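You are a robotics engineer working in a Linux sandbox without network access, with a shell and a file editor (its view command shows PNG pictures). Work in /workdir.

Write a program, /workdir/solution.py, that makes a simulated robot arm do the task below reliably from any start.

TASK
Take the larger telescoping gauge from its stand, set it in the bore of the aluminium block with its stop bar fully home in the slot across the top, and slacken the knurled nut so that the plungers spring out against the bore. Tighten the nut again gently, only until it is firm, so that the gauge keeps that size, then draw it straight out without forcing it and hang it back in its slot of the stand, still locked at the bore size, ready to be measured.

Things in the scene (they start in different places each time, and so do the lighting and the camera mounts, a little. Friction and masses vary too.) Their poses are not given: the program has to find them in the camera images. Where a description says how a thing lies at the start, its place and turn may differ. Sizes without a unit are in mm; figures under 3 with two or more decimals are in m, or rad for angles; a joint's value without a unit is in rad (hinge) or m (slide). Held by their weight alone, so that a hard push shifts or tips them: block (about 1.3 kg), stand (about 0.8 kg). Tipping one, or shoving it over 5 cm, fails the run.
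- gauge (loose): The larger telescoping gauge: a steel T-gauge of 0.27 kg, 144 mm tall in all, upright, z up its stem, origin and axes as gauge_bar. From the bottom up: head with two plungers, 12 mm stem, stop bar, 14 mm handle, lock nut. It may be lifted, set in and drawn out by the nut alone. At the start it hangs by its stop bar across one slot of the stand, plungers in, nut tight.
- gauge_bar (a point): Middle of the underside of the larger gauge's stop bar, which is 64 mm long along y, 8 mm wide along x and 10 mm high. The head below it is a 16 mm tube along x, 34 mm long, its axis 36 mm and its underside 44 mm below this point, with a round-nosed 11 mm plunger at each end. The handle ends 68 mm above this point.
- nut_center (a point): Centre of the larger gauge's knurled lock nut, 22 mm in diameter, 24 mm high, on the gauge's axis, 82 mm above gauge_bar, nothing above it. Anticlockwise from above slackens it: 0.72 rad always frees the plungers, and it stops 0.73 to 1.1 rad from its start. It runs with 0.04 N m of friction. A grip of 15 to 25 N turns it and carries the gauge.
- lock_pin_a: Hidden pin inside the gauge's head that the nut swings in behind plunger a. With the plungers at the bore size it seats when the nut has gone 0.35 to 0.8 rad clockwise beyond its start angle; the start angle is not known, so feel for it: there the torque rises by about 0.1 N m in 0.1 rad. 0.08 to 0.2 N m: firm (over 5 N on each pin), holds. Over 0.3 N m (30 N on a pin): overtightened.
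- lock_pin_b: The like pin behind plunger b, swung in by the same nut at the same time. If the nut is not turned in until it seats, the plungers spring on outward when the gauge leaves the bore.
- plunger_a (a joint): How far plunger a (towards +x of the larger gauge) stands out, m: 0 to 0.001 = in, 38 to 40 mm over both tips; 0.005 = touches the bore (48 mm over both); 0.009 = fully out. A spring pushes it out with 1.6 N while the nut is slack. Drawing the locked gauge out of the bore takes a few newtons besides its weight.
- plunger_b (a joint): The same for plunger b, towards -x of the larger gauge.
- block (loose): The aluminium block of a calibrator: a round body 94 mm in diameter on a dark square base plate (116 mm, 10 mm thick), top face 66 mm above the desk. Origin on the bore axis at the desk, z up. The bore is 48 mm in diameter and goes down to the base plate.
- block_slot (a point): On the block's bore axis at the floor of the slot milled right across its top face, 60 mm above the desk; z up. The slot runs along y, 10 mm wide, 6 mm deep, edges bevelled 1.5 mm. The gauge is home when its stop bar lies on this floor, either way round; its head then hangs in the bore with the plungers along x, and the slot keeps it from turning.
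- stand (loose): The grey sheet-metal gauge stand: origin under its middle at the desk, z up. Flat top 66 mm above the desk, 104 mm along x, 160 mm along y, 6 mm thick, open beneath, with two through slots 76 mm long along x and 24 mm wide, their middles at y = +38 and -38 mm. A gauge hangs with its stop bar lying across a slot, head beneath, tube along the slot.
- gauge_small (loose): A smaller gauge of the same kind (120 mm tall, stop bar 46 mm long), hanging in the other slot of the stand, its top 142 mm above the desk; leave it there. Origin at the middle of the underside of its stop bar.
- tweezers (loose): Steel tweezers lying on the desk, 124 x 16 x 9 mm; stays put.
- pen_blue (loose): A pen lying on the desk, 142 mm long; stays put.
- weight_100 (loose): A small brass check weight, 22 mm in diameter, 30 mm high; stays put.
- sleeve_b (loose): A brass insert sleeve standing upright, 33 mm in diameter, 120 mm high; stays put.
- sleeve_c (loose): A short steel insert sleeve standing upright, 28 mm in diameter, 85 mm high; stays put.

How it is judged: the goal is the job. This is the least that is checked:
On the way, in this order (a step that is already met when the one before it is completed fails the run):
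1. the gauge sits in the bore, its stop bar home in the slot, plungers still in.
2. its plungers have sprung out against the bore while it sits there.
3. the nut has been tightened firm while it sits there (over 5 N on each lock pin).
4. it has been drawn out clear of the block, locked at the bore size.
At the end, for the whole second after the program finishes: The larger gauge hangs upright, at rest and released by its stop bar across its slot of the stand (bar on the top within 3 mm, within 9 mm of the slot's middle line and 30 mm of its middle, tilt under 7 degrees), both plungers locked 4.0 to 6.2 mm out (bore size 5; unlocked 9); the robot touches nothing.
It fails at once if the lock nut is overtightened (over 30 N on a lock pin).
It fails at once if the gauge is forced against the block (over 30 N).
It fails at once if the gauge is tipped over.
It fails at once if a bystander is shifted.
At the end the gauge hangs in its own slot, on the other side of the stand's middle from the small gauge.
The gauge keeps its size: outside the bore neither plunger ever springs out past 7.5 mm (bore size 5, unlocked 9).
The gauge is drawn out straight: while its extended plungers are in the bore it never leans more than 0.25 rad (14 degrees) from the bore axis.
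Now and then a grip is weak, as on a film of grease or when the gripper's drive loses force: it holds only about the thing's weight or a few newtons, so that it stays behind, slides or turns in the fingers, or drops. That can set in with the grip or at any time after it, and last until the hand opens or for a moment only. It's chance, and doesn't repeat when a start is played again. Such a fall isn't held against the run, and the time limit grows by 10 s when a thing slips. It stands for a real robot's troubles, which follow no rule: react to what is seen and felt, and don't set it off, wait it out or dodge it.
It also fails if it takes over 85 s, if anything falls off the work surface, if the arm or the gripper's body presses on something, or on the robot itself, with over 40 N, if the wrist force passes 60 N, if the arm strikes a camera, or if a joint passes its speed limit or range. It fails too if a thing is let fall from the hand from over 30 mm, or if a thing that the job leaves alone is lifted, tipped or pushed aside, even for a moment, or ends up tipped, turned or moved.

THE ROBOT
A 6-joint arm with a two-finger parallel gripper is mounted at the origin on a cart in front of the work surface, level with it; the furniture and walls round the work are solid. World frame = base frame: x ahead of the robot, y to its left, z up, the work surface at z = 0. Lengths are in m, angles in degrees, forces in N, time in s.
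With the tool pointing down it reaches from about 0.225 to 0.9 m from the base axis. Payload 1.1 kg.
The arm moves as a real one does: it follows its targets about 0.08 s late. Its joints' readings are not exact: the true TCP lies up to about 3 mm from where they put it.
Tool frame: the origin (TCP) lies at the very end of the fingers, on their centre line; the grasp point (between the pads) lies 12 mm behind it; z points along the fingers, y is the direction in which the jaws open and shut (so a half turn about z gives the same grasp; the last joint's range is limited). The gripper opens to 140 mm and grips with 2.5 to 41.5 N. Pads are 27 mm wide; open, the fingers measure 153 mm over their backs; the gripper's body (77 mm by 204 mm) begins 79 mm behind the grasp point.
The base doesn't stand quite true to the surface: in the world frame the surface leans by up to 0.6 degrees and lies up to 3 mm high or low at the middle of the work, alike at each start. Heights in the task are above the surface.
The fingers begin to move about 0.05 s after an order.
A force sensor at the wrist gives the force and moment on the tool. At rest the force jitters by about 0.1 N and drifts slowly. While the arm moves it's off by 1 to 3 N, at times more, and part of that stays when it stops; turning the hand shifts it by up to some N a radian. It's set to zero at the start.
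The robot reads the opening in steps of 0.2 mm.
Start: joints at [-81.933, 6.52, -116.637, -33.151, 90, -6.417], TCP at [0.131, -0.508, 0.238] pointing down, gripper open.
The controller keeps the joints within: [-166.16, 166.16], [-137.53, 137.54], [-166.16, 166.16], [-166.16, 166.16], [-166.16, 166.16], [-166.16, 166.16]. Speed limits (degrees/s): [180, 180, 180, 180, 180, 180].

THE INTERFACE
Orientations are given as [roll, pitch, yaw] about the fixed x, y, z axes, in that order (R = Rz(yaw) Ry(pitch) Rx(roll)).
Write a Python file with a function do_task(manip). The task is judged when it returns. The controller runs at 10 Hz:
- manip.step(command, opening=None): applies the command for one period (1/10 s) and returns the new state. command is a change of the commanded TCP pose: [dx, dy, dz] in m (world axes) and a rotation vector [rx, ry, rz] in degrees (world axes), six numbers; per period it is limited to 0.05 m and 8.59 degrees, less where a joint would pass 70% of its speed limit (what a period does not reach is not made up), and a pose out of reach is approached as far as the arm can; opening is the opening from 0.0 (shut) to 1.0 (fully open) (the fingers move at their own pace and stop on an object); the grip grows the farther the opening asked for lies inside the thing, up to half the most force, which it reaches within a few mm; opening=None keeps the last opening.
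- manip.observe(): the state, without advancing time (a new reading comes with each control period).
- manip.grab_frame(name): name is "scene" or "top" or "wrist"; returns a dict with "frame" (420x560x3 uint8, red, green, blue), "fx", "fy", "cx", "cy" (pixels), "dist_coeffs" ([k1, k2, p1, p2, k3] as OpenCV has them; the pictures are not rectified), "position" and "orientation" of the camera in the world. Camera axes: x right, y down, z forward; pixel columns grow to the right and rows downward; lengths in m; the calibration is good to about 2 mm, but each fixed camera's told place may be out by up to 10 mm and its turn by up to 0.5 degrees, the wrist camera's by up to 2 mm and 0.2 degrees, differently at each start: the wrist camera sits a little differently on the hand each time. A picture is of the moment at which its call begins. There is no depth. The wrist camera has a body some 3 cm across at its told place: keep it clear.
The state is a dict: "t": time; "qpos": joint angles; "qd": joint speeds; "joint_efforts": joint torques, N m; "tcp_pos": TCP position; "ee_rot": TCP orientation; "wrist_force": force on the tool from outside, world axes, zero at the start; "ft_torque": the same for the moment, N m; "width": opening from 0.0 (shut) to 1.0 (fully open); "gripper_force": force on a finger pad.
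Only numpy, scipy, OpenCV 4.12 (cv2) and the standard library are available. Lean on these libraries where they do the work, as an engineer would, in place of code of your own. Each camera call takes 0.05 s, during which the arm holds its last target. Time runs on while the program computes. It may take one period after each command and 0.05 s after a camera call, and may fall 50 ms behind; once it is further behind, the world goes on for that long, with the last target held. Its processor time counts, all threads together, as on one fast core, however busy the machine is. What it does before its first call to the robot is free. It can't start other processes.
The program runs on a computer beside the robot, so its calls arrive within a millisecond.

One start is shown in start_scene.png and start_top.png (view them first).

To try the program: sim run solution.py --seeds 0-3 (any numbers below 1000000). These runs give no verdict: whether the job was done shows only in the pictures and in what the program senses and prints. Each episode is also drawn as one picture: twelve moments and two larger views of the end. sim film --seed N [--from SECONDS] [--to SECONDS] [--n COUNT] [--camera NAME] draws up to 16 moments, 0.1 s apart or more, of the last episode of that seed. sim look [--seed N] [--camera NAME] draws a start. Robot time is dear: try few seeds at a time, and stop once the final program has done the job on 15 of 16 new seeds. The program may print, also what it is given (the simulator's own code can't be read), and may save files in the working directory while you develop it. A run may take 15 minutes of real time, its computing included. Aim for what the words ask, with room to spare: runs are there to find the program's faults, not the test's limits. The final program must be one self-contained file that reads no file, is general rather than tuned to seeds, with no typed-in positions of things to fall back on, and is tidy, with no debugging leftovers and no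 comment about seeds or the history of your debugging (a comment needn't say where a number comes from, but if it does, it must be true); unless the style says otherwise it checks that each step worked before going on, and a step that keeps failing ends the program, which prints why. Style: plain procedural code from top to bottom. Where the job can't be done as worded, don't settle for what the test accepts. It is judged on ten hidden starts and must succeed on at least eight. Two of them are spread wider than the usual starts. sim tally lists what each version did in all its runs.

View /workdir/start_scene.png

View /workdir/start_top.png

```bash
cd /workdir; ls -la; sim --help; sim run --help; sim look --help; sim film --help; nproc; python3 -V
```

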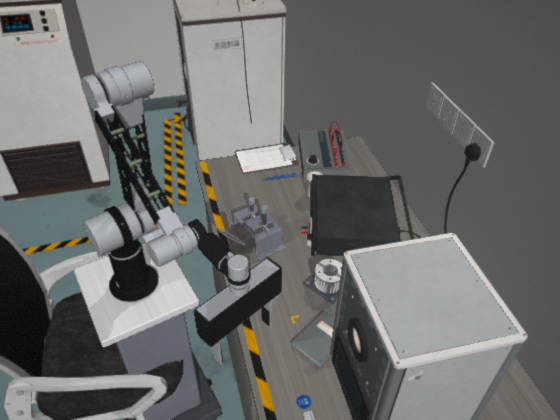

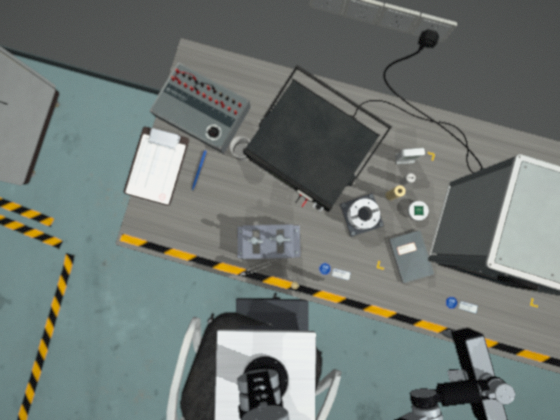

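```text
total 684
drwxr-xr-x  3 agent agent   4096 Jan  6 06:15 .
drwxr-xr-x 23 root  root    4096 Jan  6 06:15 ..
drwxr-xr-x  2 agent agent   4096 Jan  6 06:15 pics
-rw-r--r--  1 agent agent 344836 Jan  1  1970 start_scene.png
-rw-r--r--  1 agent agent 336438 Jan  1  1970 start_top.png
usage: sim [-h] {run,look,film,tally} ...

positional arguments:
  {run,look,film,tally}

options:
  -h, --help            show this help message and exit
usage: sim run [-h] [--seeds SEEDS] [--film] program

positional arguments:
  program

options:
  -h, --help     show this help message and exit
  --seeds SEEDS
  --film
usage: sim look [-h] [--seed SEED] [--camera CAMERA]

options:
  -h, --help       show this help message and exit
  --seed SEED
  --camera CAMERA
usage: sim film [-h] [--seed SEED] [--from START] [--to STOP] [--n N]
                [--camera CAMERA]

options:
  -h, --help       show this help message and exit
  --seed SEED
  --from START
  --to STOP
  --n N
  --camera CAMERA
4
Python 3.13.15
```

```bash
cd /workdir; for s in 0 1 2 3 4 5; do sim look --seed $s --camera top; done; sim look --seed 0 --camera wrist; sim look --seed 0; ls pics; sim tally
```

```text
picture: /workdir/pics/look_1.png
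picture: /workdir/pics/look_2.png
picture: /workdir/pics/look_3.png
picture: /workdir/pics/look_4.png
picture: /workdir/pics/look_5.png
picture: /workdir/pics/look_6.png
picture: /workdir/pics/look_7.png
picture: /workdir/pics/look_8.png
look_1.png
look_2.png
look_3.png
look_4.png
look_5.png
look_6.png
look_7.png
look_8.png
no runs yet
```

```bash
cd /workdir; python3 -c "
import cv2,numpy as np
ims=[cv2.imread(f'pics/look_{i}.png') for i in range(1,9)]
print([i.shape for i in ims])
ims=[cv2.resize(i,(560,420)) for i in ims]
cv2.imwrite('m.png',np.vstack([np.hstack(ims[0:3]),np.hstack(ims[3:6]),np.hstack(ims[6:8]+[ims[0]*0])]))"
```

View /workdir/m.png

```text
[(420, 560, 3), (420, 560, 3), (420, 560, 3), (420, 560, 3), (420, 560, 3), (420, 560, 3), (420, 560, 3), (420, 560, 3)]
```

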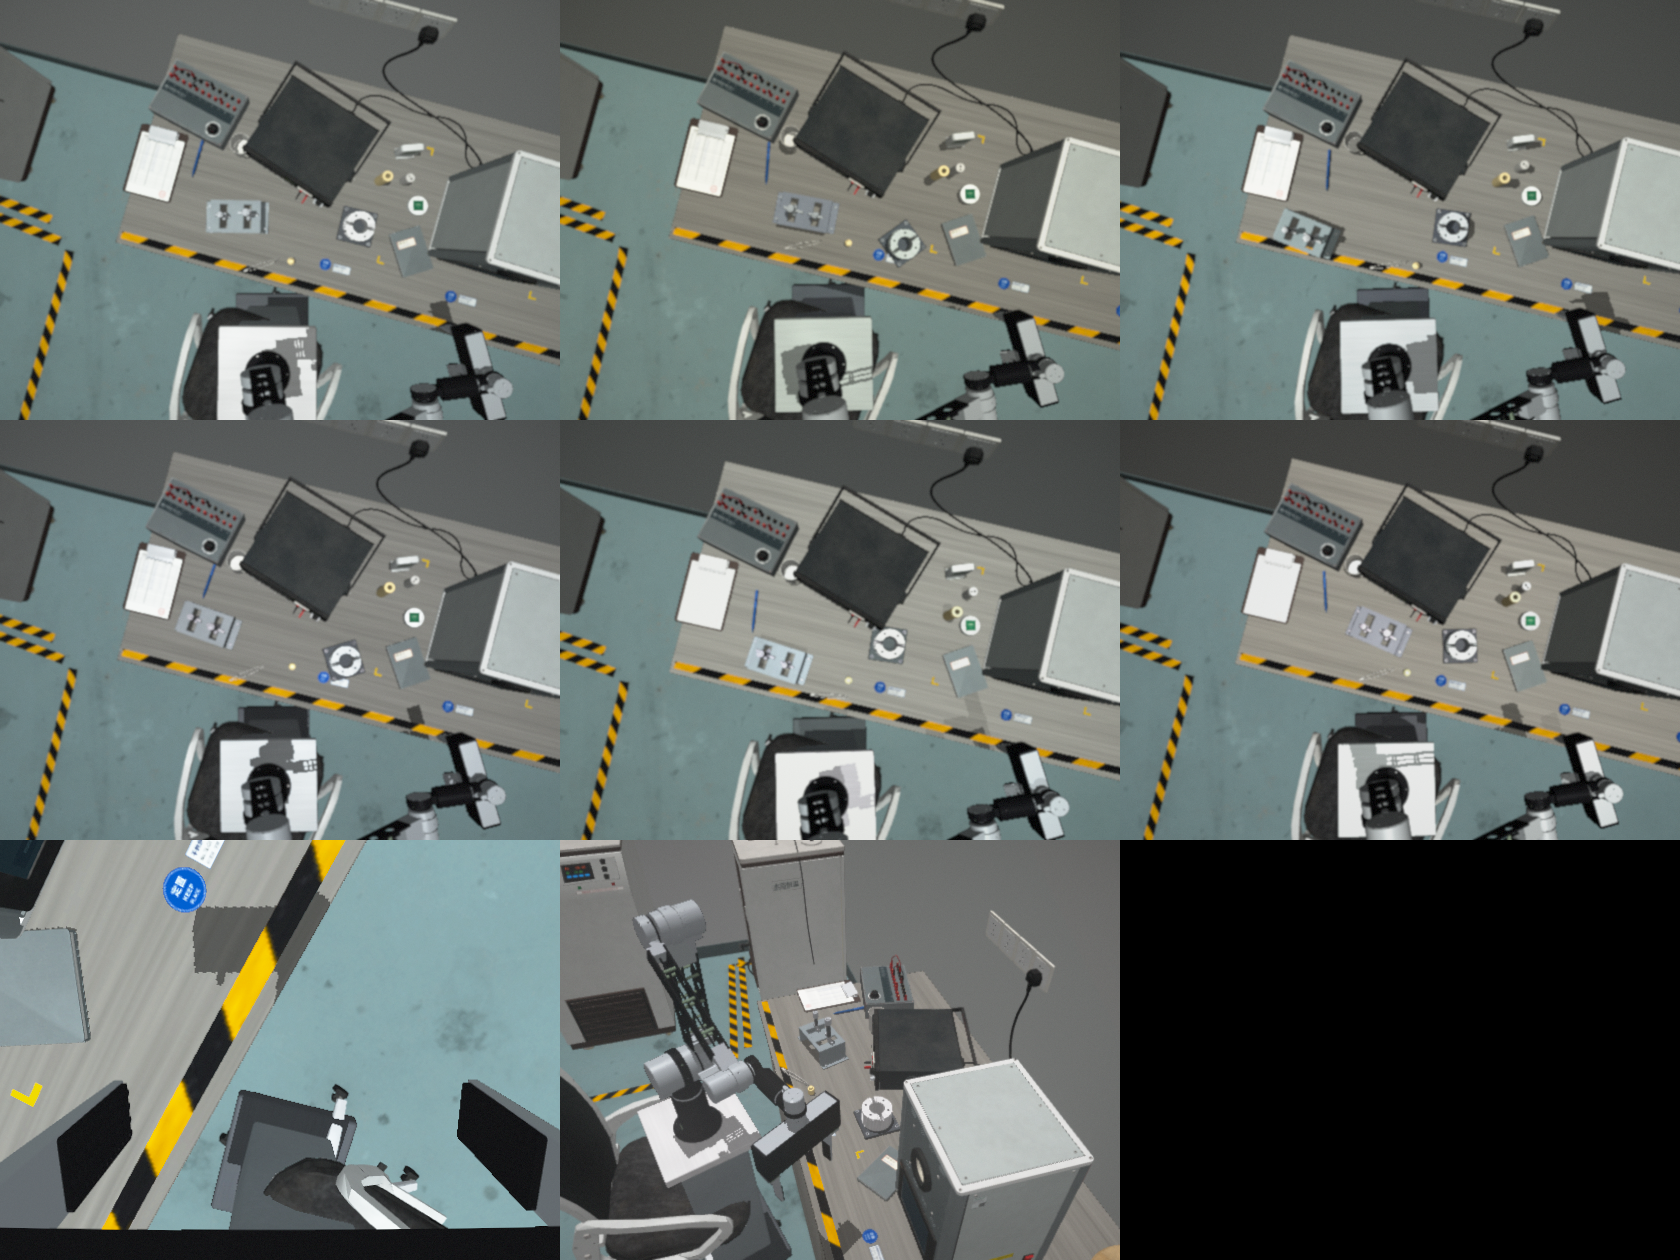

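```bash
cd /workdir; mkdir -p d; cat > probe0.py <<'E'
import numpy as np, pickle, time
def do_task(m):
    s=m.observe(); print(s)
    out={}
    for n in ("top","scene","wrist"):
        f=m.grab_frame(n); out[n]=f
        print(n,{k:v for k,v in f.items() if k!='frame'})
    pickle.dump(out,open('/workdir/d/p0_%d.pkl'%int(time.time()*10),'wb'))
E
sim run probe0.py --seeds 0-1; ls d
```

```text
seed 0: ran (1.45 s)
  peaks (forces smoothed over 0.04 s; joint_speed as a share of its limit): {'wrist_N': 0.02, 'joint_speed': 0.0}
  printed:
    {'t': 0.0, 'qpos': array([ -81.93299687,    6.52122054, -116.71081704,  -33.10302766,
             90.00024161,   -6.41733781]), 'qd': array([ 0.03482961, -0.03321675, -0.06726201,  0.00223256, -0.05423819,
           -0.01159187]), 'joint_efforts': array([-5.00770904e-03, -1.45164881e+01,  1.02979782e+01, -2.17038175e+00,
           -3.82591054e-03,  6.38766434e-03]), 'tcp_pos': array([ 0.13120158, -0.50753069,  0.23771247]), 'ee_rot': array([-1.79985340e+02,  1.28174555e-01, -7.55156429e+01]), 'wrist_force': array([0., 0., 0.]), 'ft_torque': array([-7.00331311e-05, -9.85388528e-04,  5.96071768e-04]), 'gripper_force': 0.0, 'width': 0.9997994843884276}
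    top {'fx': 427.0063631123759, 'fy': 427.0063631123759, 'cx': 281.2134613513561, 'cy': 209.21591212710004, 'dist_coeffs': array([0.00295118, 0.        , 0.        , 0.        , 0.        ]), 'position': array([ 0.44888219, -0.05011319,  1.4261121 ]), 'orientation': array([-176.31435027,    0.31215144,  -90.0092782 ])}
    scene {'fx': 498.7035126310971, 'fy': 498.7035126310971, 'cx': 285.55396831161806, 'cy': 213.3708007239556, 'dist_coeffs': array([0.0420004, 0.       , 0.       , 0.       , 0.       ]), 'position': array([-0.11331731, -1.14371323,  1.21573126]), 'orientation': array([-131.64716458,    1.86353165,  -31.59959039])}
    wrist {'fx': 430.83578925676636, 'fy': 430.83578925676636, 'cx': 279.8676782583104, 'cy': 208.24801949061313, 'dist_coeffs': array([-0.0372142,  0.       ,  0.       ,  0.       ,  0.       ]), 'position': array([ 0.15307416, -0.56977949,  0.411022  ]), 'orientation': array([ 1.66650666e+02,  8.89732102e-02, -1.65501131e+02])}
seed 1: ran (1.45 s)
  peaks (forces smoothed over 0.04 s; joint_speed as a share of its limit): {'wrist_N': 0.02, 'joint_speed': 0.0}
  printed:
    {'t': 0.0, 'qpos': array([ -81.93289331,    6.52131545, -116.71096146,  -33.10313075,
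             90.00027086,   -6.41706388]), 'qd': array([-0.01648328,  0.00295526, -0.05631785,  0.0300268 ,  0.08854958,
            0.05315322]), 'joint_efforts': array([-1.52065757e-03, -1.45375743e+01,  1.03059369e+01, -2.16799372e+00,
            1.39433277e-02,  1.49299867e-02]), 'tcp_pos': array([ 0.13120252, -0.50752973,  0.2377107 ]), 'ee_rot': array([-1.79985297e+02,  1.28306751e-01, -7.55158133e+01]), 'wrist_force': array([0., 0., 0.]), 'ft_torque': array([0.01142121, 0.0076137 , 0.00430364]), 'gripper_force': 0.0, 'width': 0.9997994843884276}
    top {'fx': 427.0063631123759, 'fy': 427.0063631123759, 'cx': 281.2134613513561, 'cy': 209.21591212710004, 'dist_coeffs': array([0.00295118, 0.        , 0.        , 0.        , 0.        ]), 'position': array([ 0.44370068, -0.05924259,  1.41839848]), 'orientation': array([-177.70697   ,    0.20269984,  -91.09782282])}
    scene {'fx': 498.7035126310971, 'fy': 498.7035126310971, 'cx': 285.55396831161806, 'cy': 213.3708007239556, 'dist_coeffs': array([0.0420004, 0.       , 0.       , 0.       , 0.       ]), 'position': array([-0.09541728, -1.12415261,  1.2146752 ]), 'orientation': array([-131.38552745,    0.41115431,  -31.0202187 ])}
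    wrist {'fx': 430.83578925676636, 'fy': 430.83578925676636, 'cx': 279.8676782583104, 'cy': 208.24801949061313, 'dist_coeffs': array([-0.0372142,  0.       ,  0.       ,  0.       ,  0.       ]), 'position': array([ 0.15307286, -0.5697797 ,  0.41102132]), 'orientation': array([ 1.66650666e+02,  8.89732102e-02, -1.65501131e+02])}
2 run
p0_17992162386.pkl
p0_17992162389.pkl
```

```bash
cd /workdir; cat > v.py <<'E'
import numpy as np, cv2, pickle, glob
from scipy.spatial.transform import Rotation as Rot
def proj(f,P):
    R=Rot.from_euler('xyz',f['orientation'],degrees=True).as_matrix()
    q=(np.asarray(P)-f['position'])@R
    x=q[...,:2]/q[...,2:]
    x=x*(1+f['dist_coeffs'][0]*(x**2).sum(-1,keepdims=True))
    return x*[f['fx'],f['fy']]+[f['cx'],f['cy']]
def ortho(f,z,x0,x1,y0,y1,r):
    X,Y=np.meshgrid(np.arange(x1,x0,-r),np.arange(y1,y0,-r),indexing='ij')
    uv=proj(f,np.dstack([X,Y,X*0+z])).astype(np.float32)
    return cv2.remap(f['frame'],uv,None,cv2.INTER_CUBIC)
E
python3 -c "
from v import *
o=[]
for p in sorted(glob.glob('d/p0*')):
    d=pickle.load(open(p,'rb'))
    o.append(ortho(d['top'],.066,.2,.8,-.6,.5,.001))
    s=d['scene']
cv2.imwrite('m.png',np.vstack(o)[...,::-1])
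print(s['position'])
"
```

View /workdir/m.png

```text
[-0.11331731 -1.14371323  1.21573126]
```

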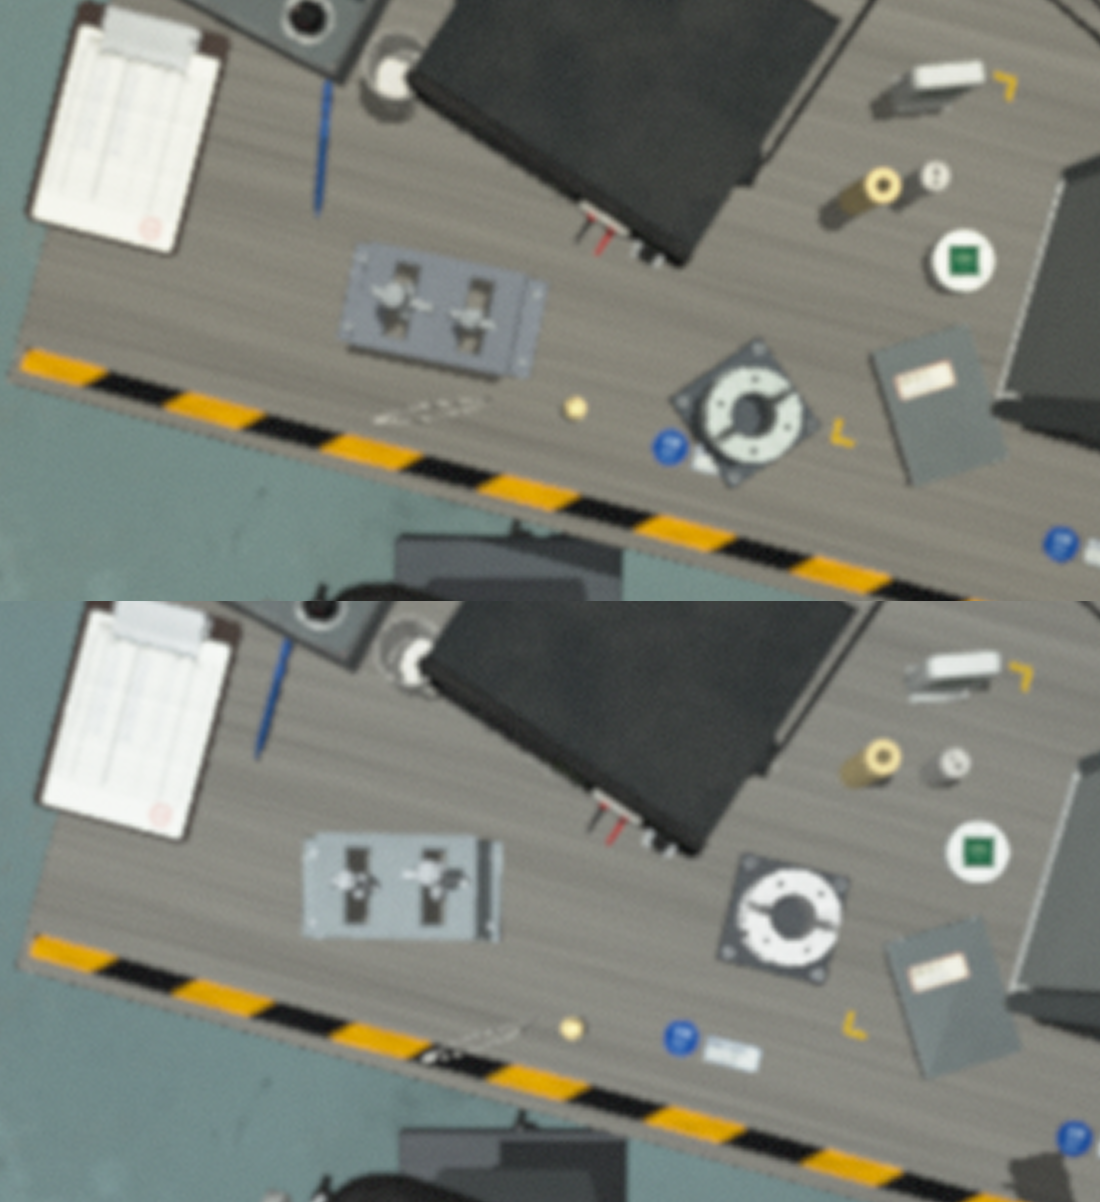

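```bash
cd /workdir; mkdir -p looks; time (for s in $(seq 0 47); do p=$(sim look --seed $s --camera top | sed 's/picture: //'); mv $p looks/top_$s.png; done); ls looks | wc -l
```

```text
48

real	4m14.722s
user	0m2.282s
sys	0m1.348s
```

```bash
cd /workdir; cat > coarse.py <<'E'
from v import *
def grid(cx,cy,yaw,hx,hy,r):
    a,b=np.meshgrid(np.arange(-hx,hx+r/2,r),np.arange(-hy,hy+r/2,r),indexing='ij')
    return a,b
def top_view(f,r=0.003):
    xs=np.arange(.15,.85,r); ys=np.arange(-.6,.55,r)
    X,Y=np.meshgrid(xs,ys,indexing='ij')
    uv=proj(f,np.dstack([X,Y,X*0+.066])).astype(np.float32)
    return cv2.remap(f['frame'],uv,None,cv2.INTER_LINEAR).astype(np.float32),xs,ys
def ncc(img,t,mask):
    t=(t-t[mask].mean())*mask; t/=np.linalg.norm(t); m=mask.astype(np.float32)
    c=lambda a,k: cv2.filter2D(a,-1,k.astype(np.float32),borderType=cv2.BORDER_REPLICATE)
    var=c(img*img,m)-c(img,m)**2/m.sum()
    return c(img,t)/np.sqrt(np.maximum(var,0)+4*m.sum())
def coarse(f):
    r=.003
    im,xs,ys=top_view(f,r)
    g=im.mean(2); ch=np.clip(100*(im[...,2]-im[...,0])/(g+20),-12,8)
    a,b=grid(0,0,0,.111,.111,r); rad=np.hypot(a,b)
    sb=ncc(g,((rad>.024)&(rad<.047))*1.,rad<.058)
    i,j=np.unravel_index(sb.argmax(),sb.shape); blk=(xs[i],ys[j],sb.max())
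    best=(0,)
    for yaw in np.radians(np.arange(0,180,7.5)):
        u=abs(a*np.cos(yaw)+b*np.sin(yaw)); v=abs(-a*np.sin(yaw)+b*np.cos(yaw))
        slot=(u<.038)&(abs(v-.038)<.012); top=(u<.052)&(v<.08)
        s=ncc(g,1.*~slot,(u<.048)&(v<.074)&(u>.012))+ncc(ch,1.*(top&~slot),(u<.068)&(v<.08))
        if s.max()>best[0]:
            i,j=np.unravel_index(s.argmax(),s.shape); best=(s.max(),xs[i],ys[j],np.degrees(yaw)); S=s
    return blk,best
if __name__=='__main__':
    import time
    f=pickle.load(open(sorted(glob.glob('d/p0*'))[0],'rb'))['top']; f['orientation']=np.array([-177,.2,-90.5])
    o=[]
    for s in range(48):
        f['frame']=cv2.imread(f'looks/top_{s}.png')[...,::-1].copy()
        t=time.process_time();blk,st=coarse(f);print(s,np.round(blk,3),np.round(st,3),round(time.process_time()-t,2))
        im=f['frame'].copy()
        cv2.circle(im,tuple(proj(f,[blk[0],blk[1],.066]).astype(int)),3,(255,0,0),-1)
        y=np.radians(st[3]);P=[[st[1]+a*np.cos(y)-b*np.sin(y),st[2]+a*np.sin(y)+b*np.cos(y),.066] for a,b in [(.052,.08),(-.052,.08),(-.052,-.08),(.052,-.08)]]
        cv2.polylines(im,[proj(f,P).astype(np.int32)],True,(255,0,0))
        o.append(im[150:300,140:440])
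    cv2.imwrite('m.png',np.vstack([np.hstack(o[i:i+6]) for i in range(0,48,6)])[...,::-1])
E
python3 coarse.py
```

View /workdir/m.png

```text
0 [ 0.459 -0.303  0.845] [1.538 0.495 0.093 0.   ] 4.23
1 [ 0.405 -0.255  0.852] [1.502e+00 5.100e-01 6.300e-02 1.650e+02] 4.06
2 [ 0.456 -0.216  0.847] [  1.581   0.444   0.258 157.5  ] 4.07
3 [ 0.414 -0.258  0.871] [  1.615   0.534   0.189 157.5  ] 4.15
4 [ 0.468 -0.207  0.864] [1.579e+00 4.200e-01 1.530e-01 1.650e+02] 4.04
5 [ 0.462 -0.246  0.846] [1.580e+00 5.130e-01 2.100e-02 1.575e+02] 4.01
6 [ 0.465 -0.243  0.861] [1.59e+00 4.92e-01 1.29e-01 1.65e+02] 4.02
7 [ 0.45  -0.267  0.855] [1.638 0.498 0.153 0.   ] 3.98
8 [ 0.39  -0.165  0.885] [1.436e+00 4.260e-01 1.140e-01 1.650e+02] 4.01
9 [ 0.552 -0.327  0.842] [1.564 0.498 0.198 7.5  ] 3.98
10 [ 0.441 -0.255  0.88 ] [1.417 0.453 0.048 7.5  ] 3.91
11 [ 0.447 -0.291  0.843] [1.517e+00 4.470e-01 1.380e-01 1.575e+02] 4.07
12 [ 0.417 -0.192  0.889] [  1.555   0.537   0.195 157.5  ] 3.95
13 [ 0.459 -0.285  0.869] [1.452e+00 4.950e-01 8.100e-02 1.500e+02] 3.97
14 [ 0.387 -0.162  0.862] [1.419 0.552 0.081 0.   ] 4.21
15 [ 0.411 -0.222  0.846] [1.585e+00 4.530e-01 1.530e-01 1.650e+02] 4.35
16 [ 0.477 -0.255  0.856] [1.546 0.474 0.006 0.   ] 4.02
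17 [ 0.435 -0.225  0.84 ] [  1.601   0.456   0.255 172.5  ] 4.04
18 [ 0.336 -0.273  0.856] [  1.617   0.462   0.198 172.5  ] 4.0
19 [ 0.456 -0.255  0.881] [  1.505   0.486   0.216 172.5  ] 3.98
20 [ 0.513 -0.282  0.858] [1.313 0.414 0.09  7.5  ] 4.45
21 [ 0.426 -0.255  0.841] [  1.495   0.555   0.204 157.5  ] 4.24
22 [ 0.327 -0.321  0.817] [1.646 0.465 0.102 0.   ] 4.17
23 [ 0.396 -0.174  0.881] [  1.531   0.618   0.198 157.5  ] 4.28
24 [ 0.414 -0.186  0.859] [1.546e+00 5.460e-01 9.900e-02 1.575e+02] 4.17
25 [ 0.456 -0.285  0.872] [1.605 0.528 0.171 0.   ] 4.61
26 [ 0.435 -0.117  0.87 ] [1.436e+00 5.160e-01 1.140e-01 1.725e+02] 4.35
27 [ 0.57  -0.327  0.837] [  1.345   0.444   0.177 157.5  ] 4.37
28 [ 0.468 -0.198  0.876] [1.316 0.432 0.069 7.5  ] 4.42
29 [ 0.342 -0.237  0.875] [1.018e+00 4.290e-01 1.170e-01 1.725e+02] 4.59
30 [ 0.39  -0.318  0.848] [1.362e+00 5.370e-01 1.290e-01 1.575e+02] 4.46
31 [ 0.378 -0.267  0.849] [1.548e+00 6.060e-01 1.530e-01 1.575e+02] 5.21
32 [ 0.513 -0.285  0.819] [1.463 0.483 0.231 0.   ] 5.06
33 [ 0.333 -0.321  0.842] [1.469e+00 4.380e-01 1.290e-01 1.725e+02] 4.5
34 [ 0.435 -0.222  0.869] [1.541 0.549 0.156 7.5  ] 4.54
35 [ 0.336 -0.267  0.846] [1.303 0.516 0.021 7.5  ] 4.2
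36 [ 0.36  -0.225  0.863] [1.592 0.48  0.066 7.5  ] 5.03
37 [ 0.345 -0.252  0.851] [  1.602   0.45    0.21  157.5  ] 4.14
38 [ 0.33  -0.327  0.79 ] [1.622e+00 4.740e-01 3.000e-03 1.725e+02] 4.13
39 [ 0.546 -0.333  0.842] [1.493e+00 5.460e-01 1.320e-01 1.650e+02] 4.47
40 [ 0.399 -0.264  0.838] [1.602e+00 5.190e-01 1.290e-01 1.650e+02] 5.5
41 [ 0.438 -0.141  0.881] [1.502e+00 5.160e-01 5.700e-02 1.575e+02] 4.08
42 [ 0.444 -0.279  0.866] [1.525 0.57  0.159 0.   ] 4.11
43 [ 0.378 -0.255  0.858] [1.671e+00 5.280e-01 1.500e-02 1.650e+02] 4.14
44 [ 0.468 -0.249  0.867] [1.452e+00 4.260e-01 1.050e-01 1.650e+02] 4.1
45 [ 0.378 -0.294  0.845] [1.177e+00 5.550e-01 1.050e-01 1.725e+02] 4.05
46 [ 0.513 -0.294  0.839] [1.512 0.444 0.039 0.   ] 4.24
47 [ 0.372 -0.312  0.844] [1.33  0.558 0.075 7.5  ] 4.34
```

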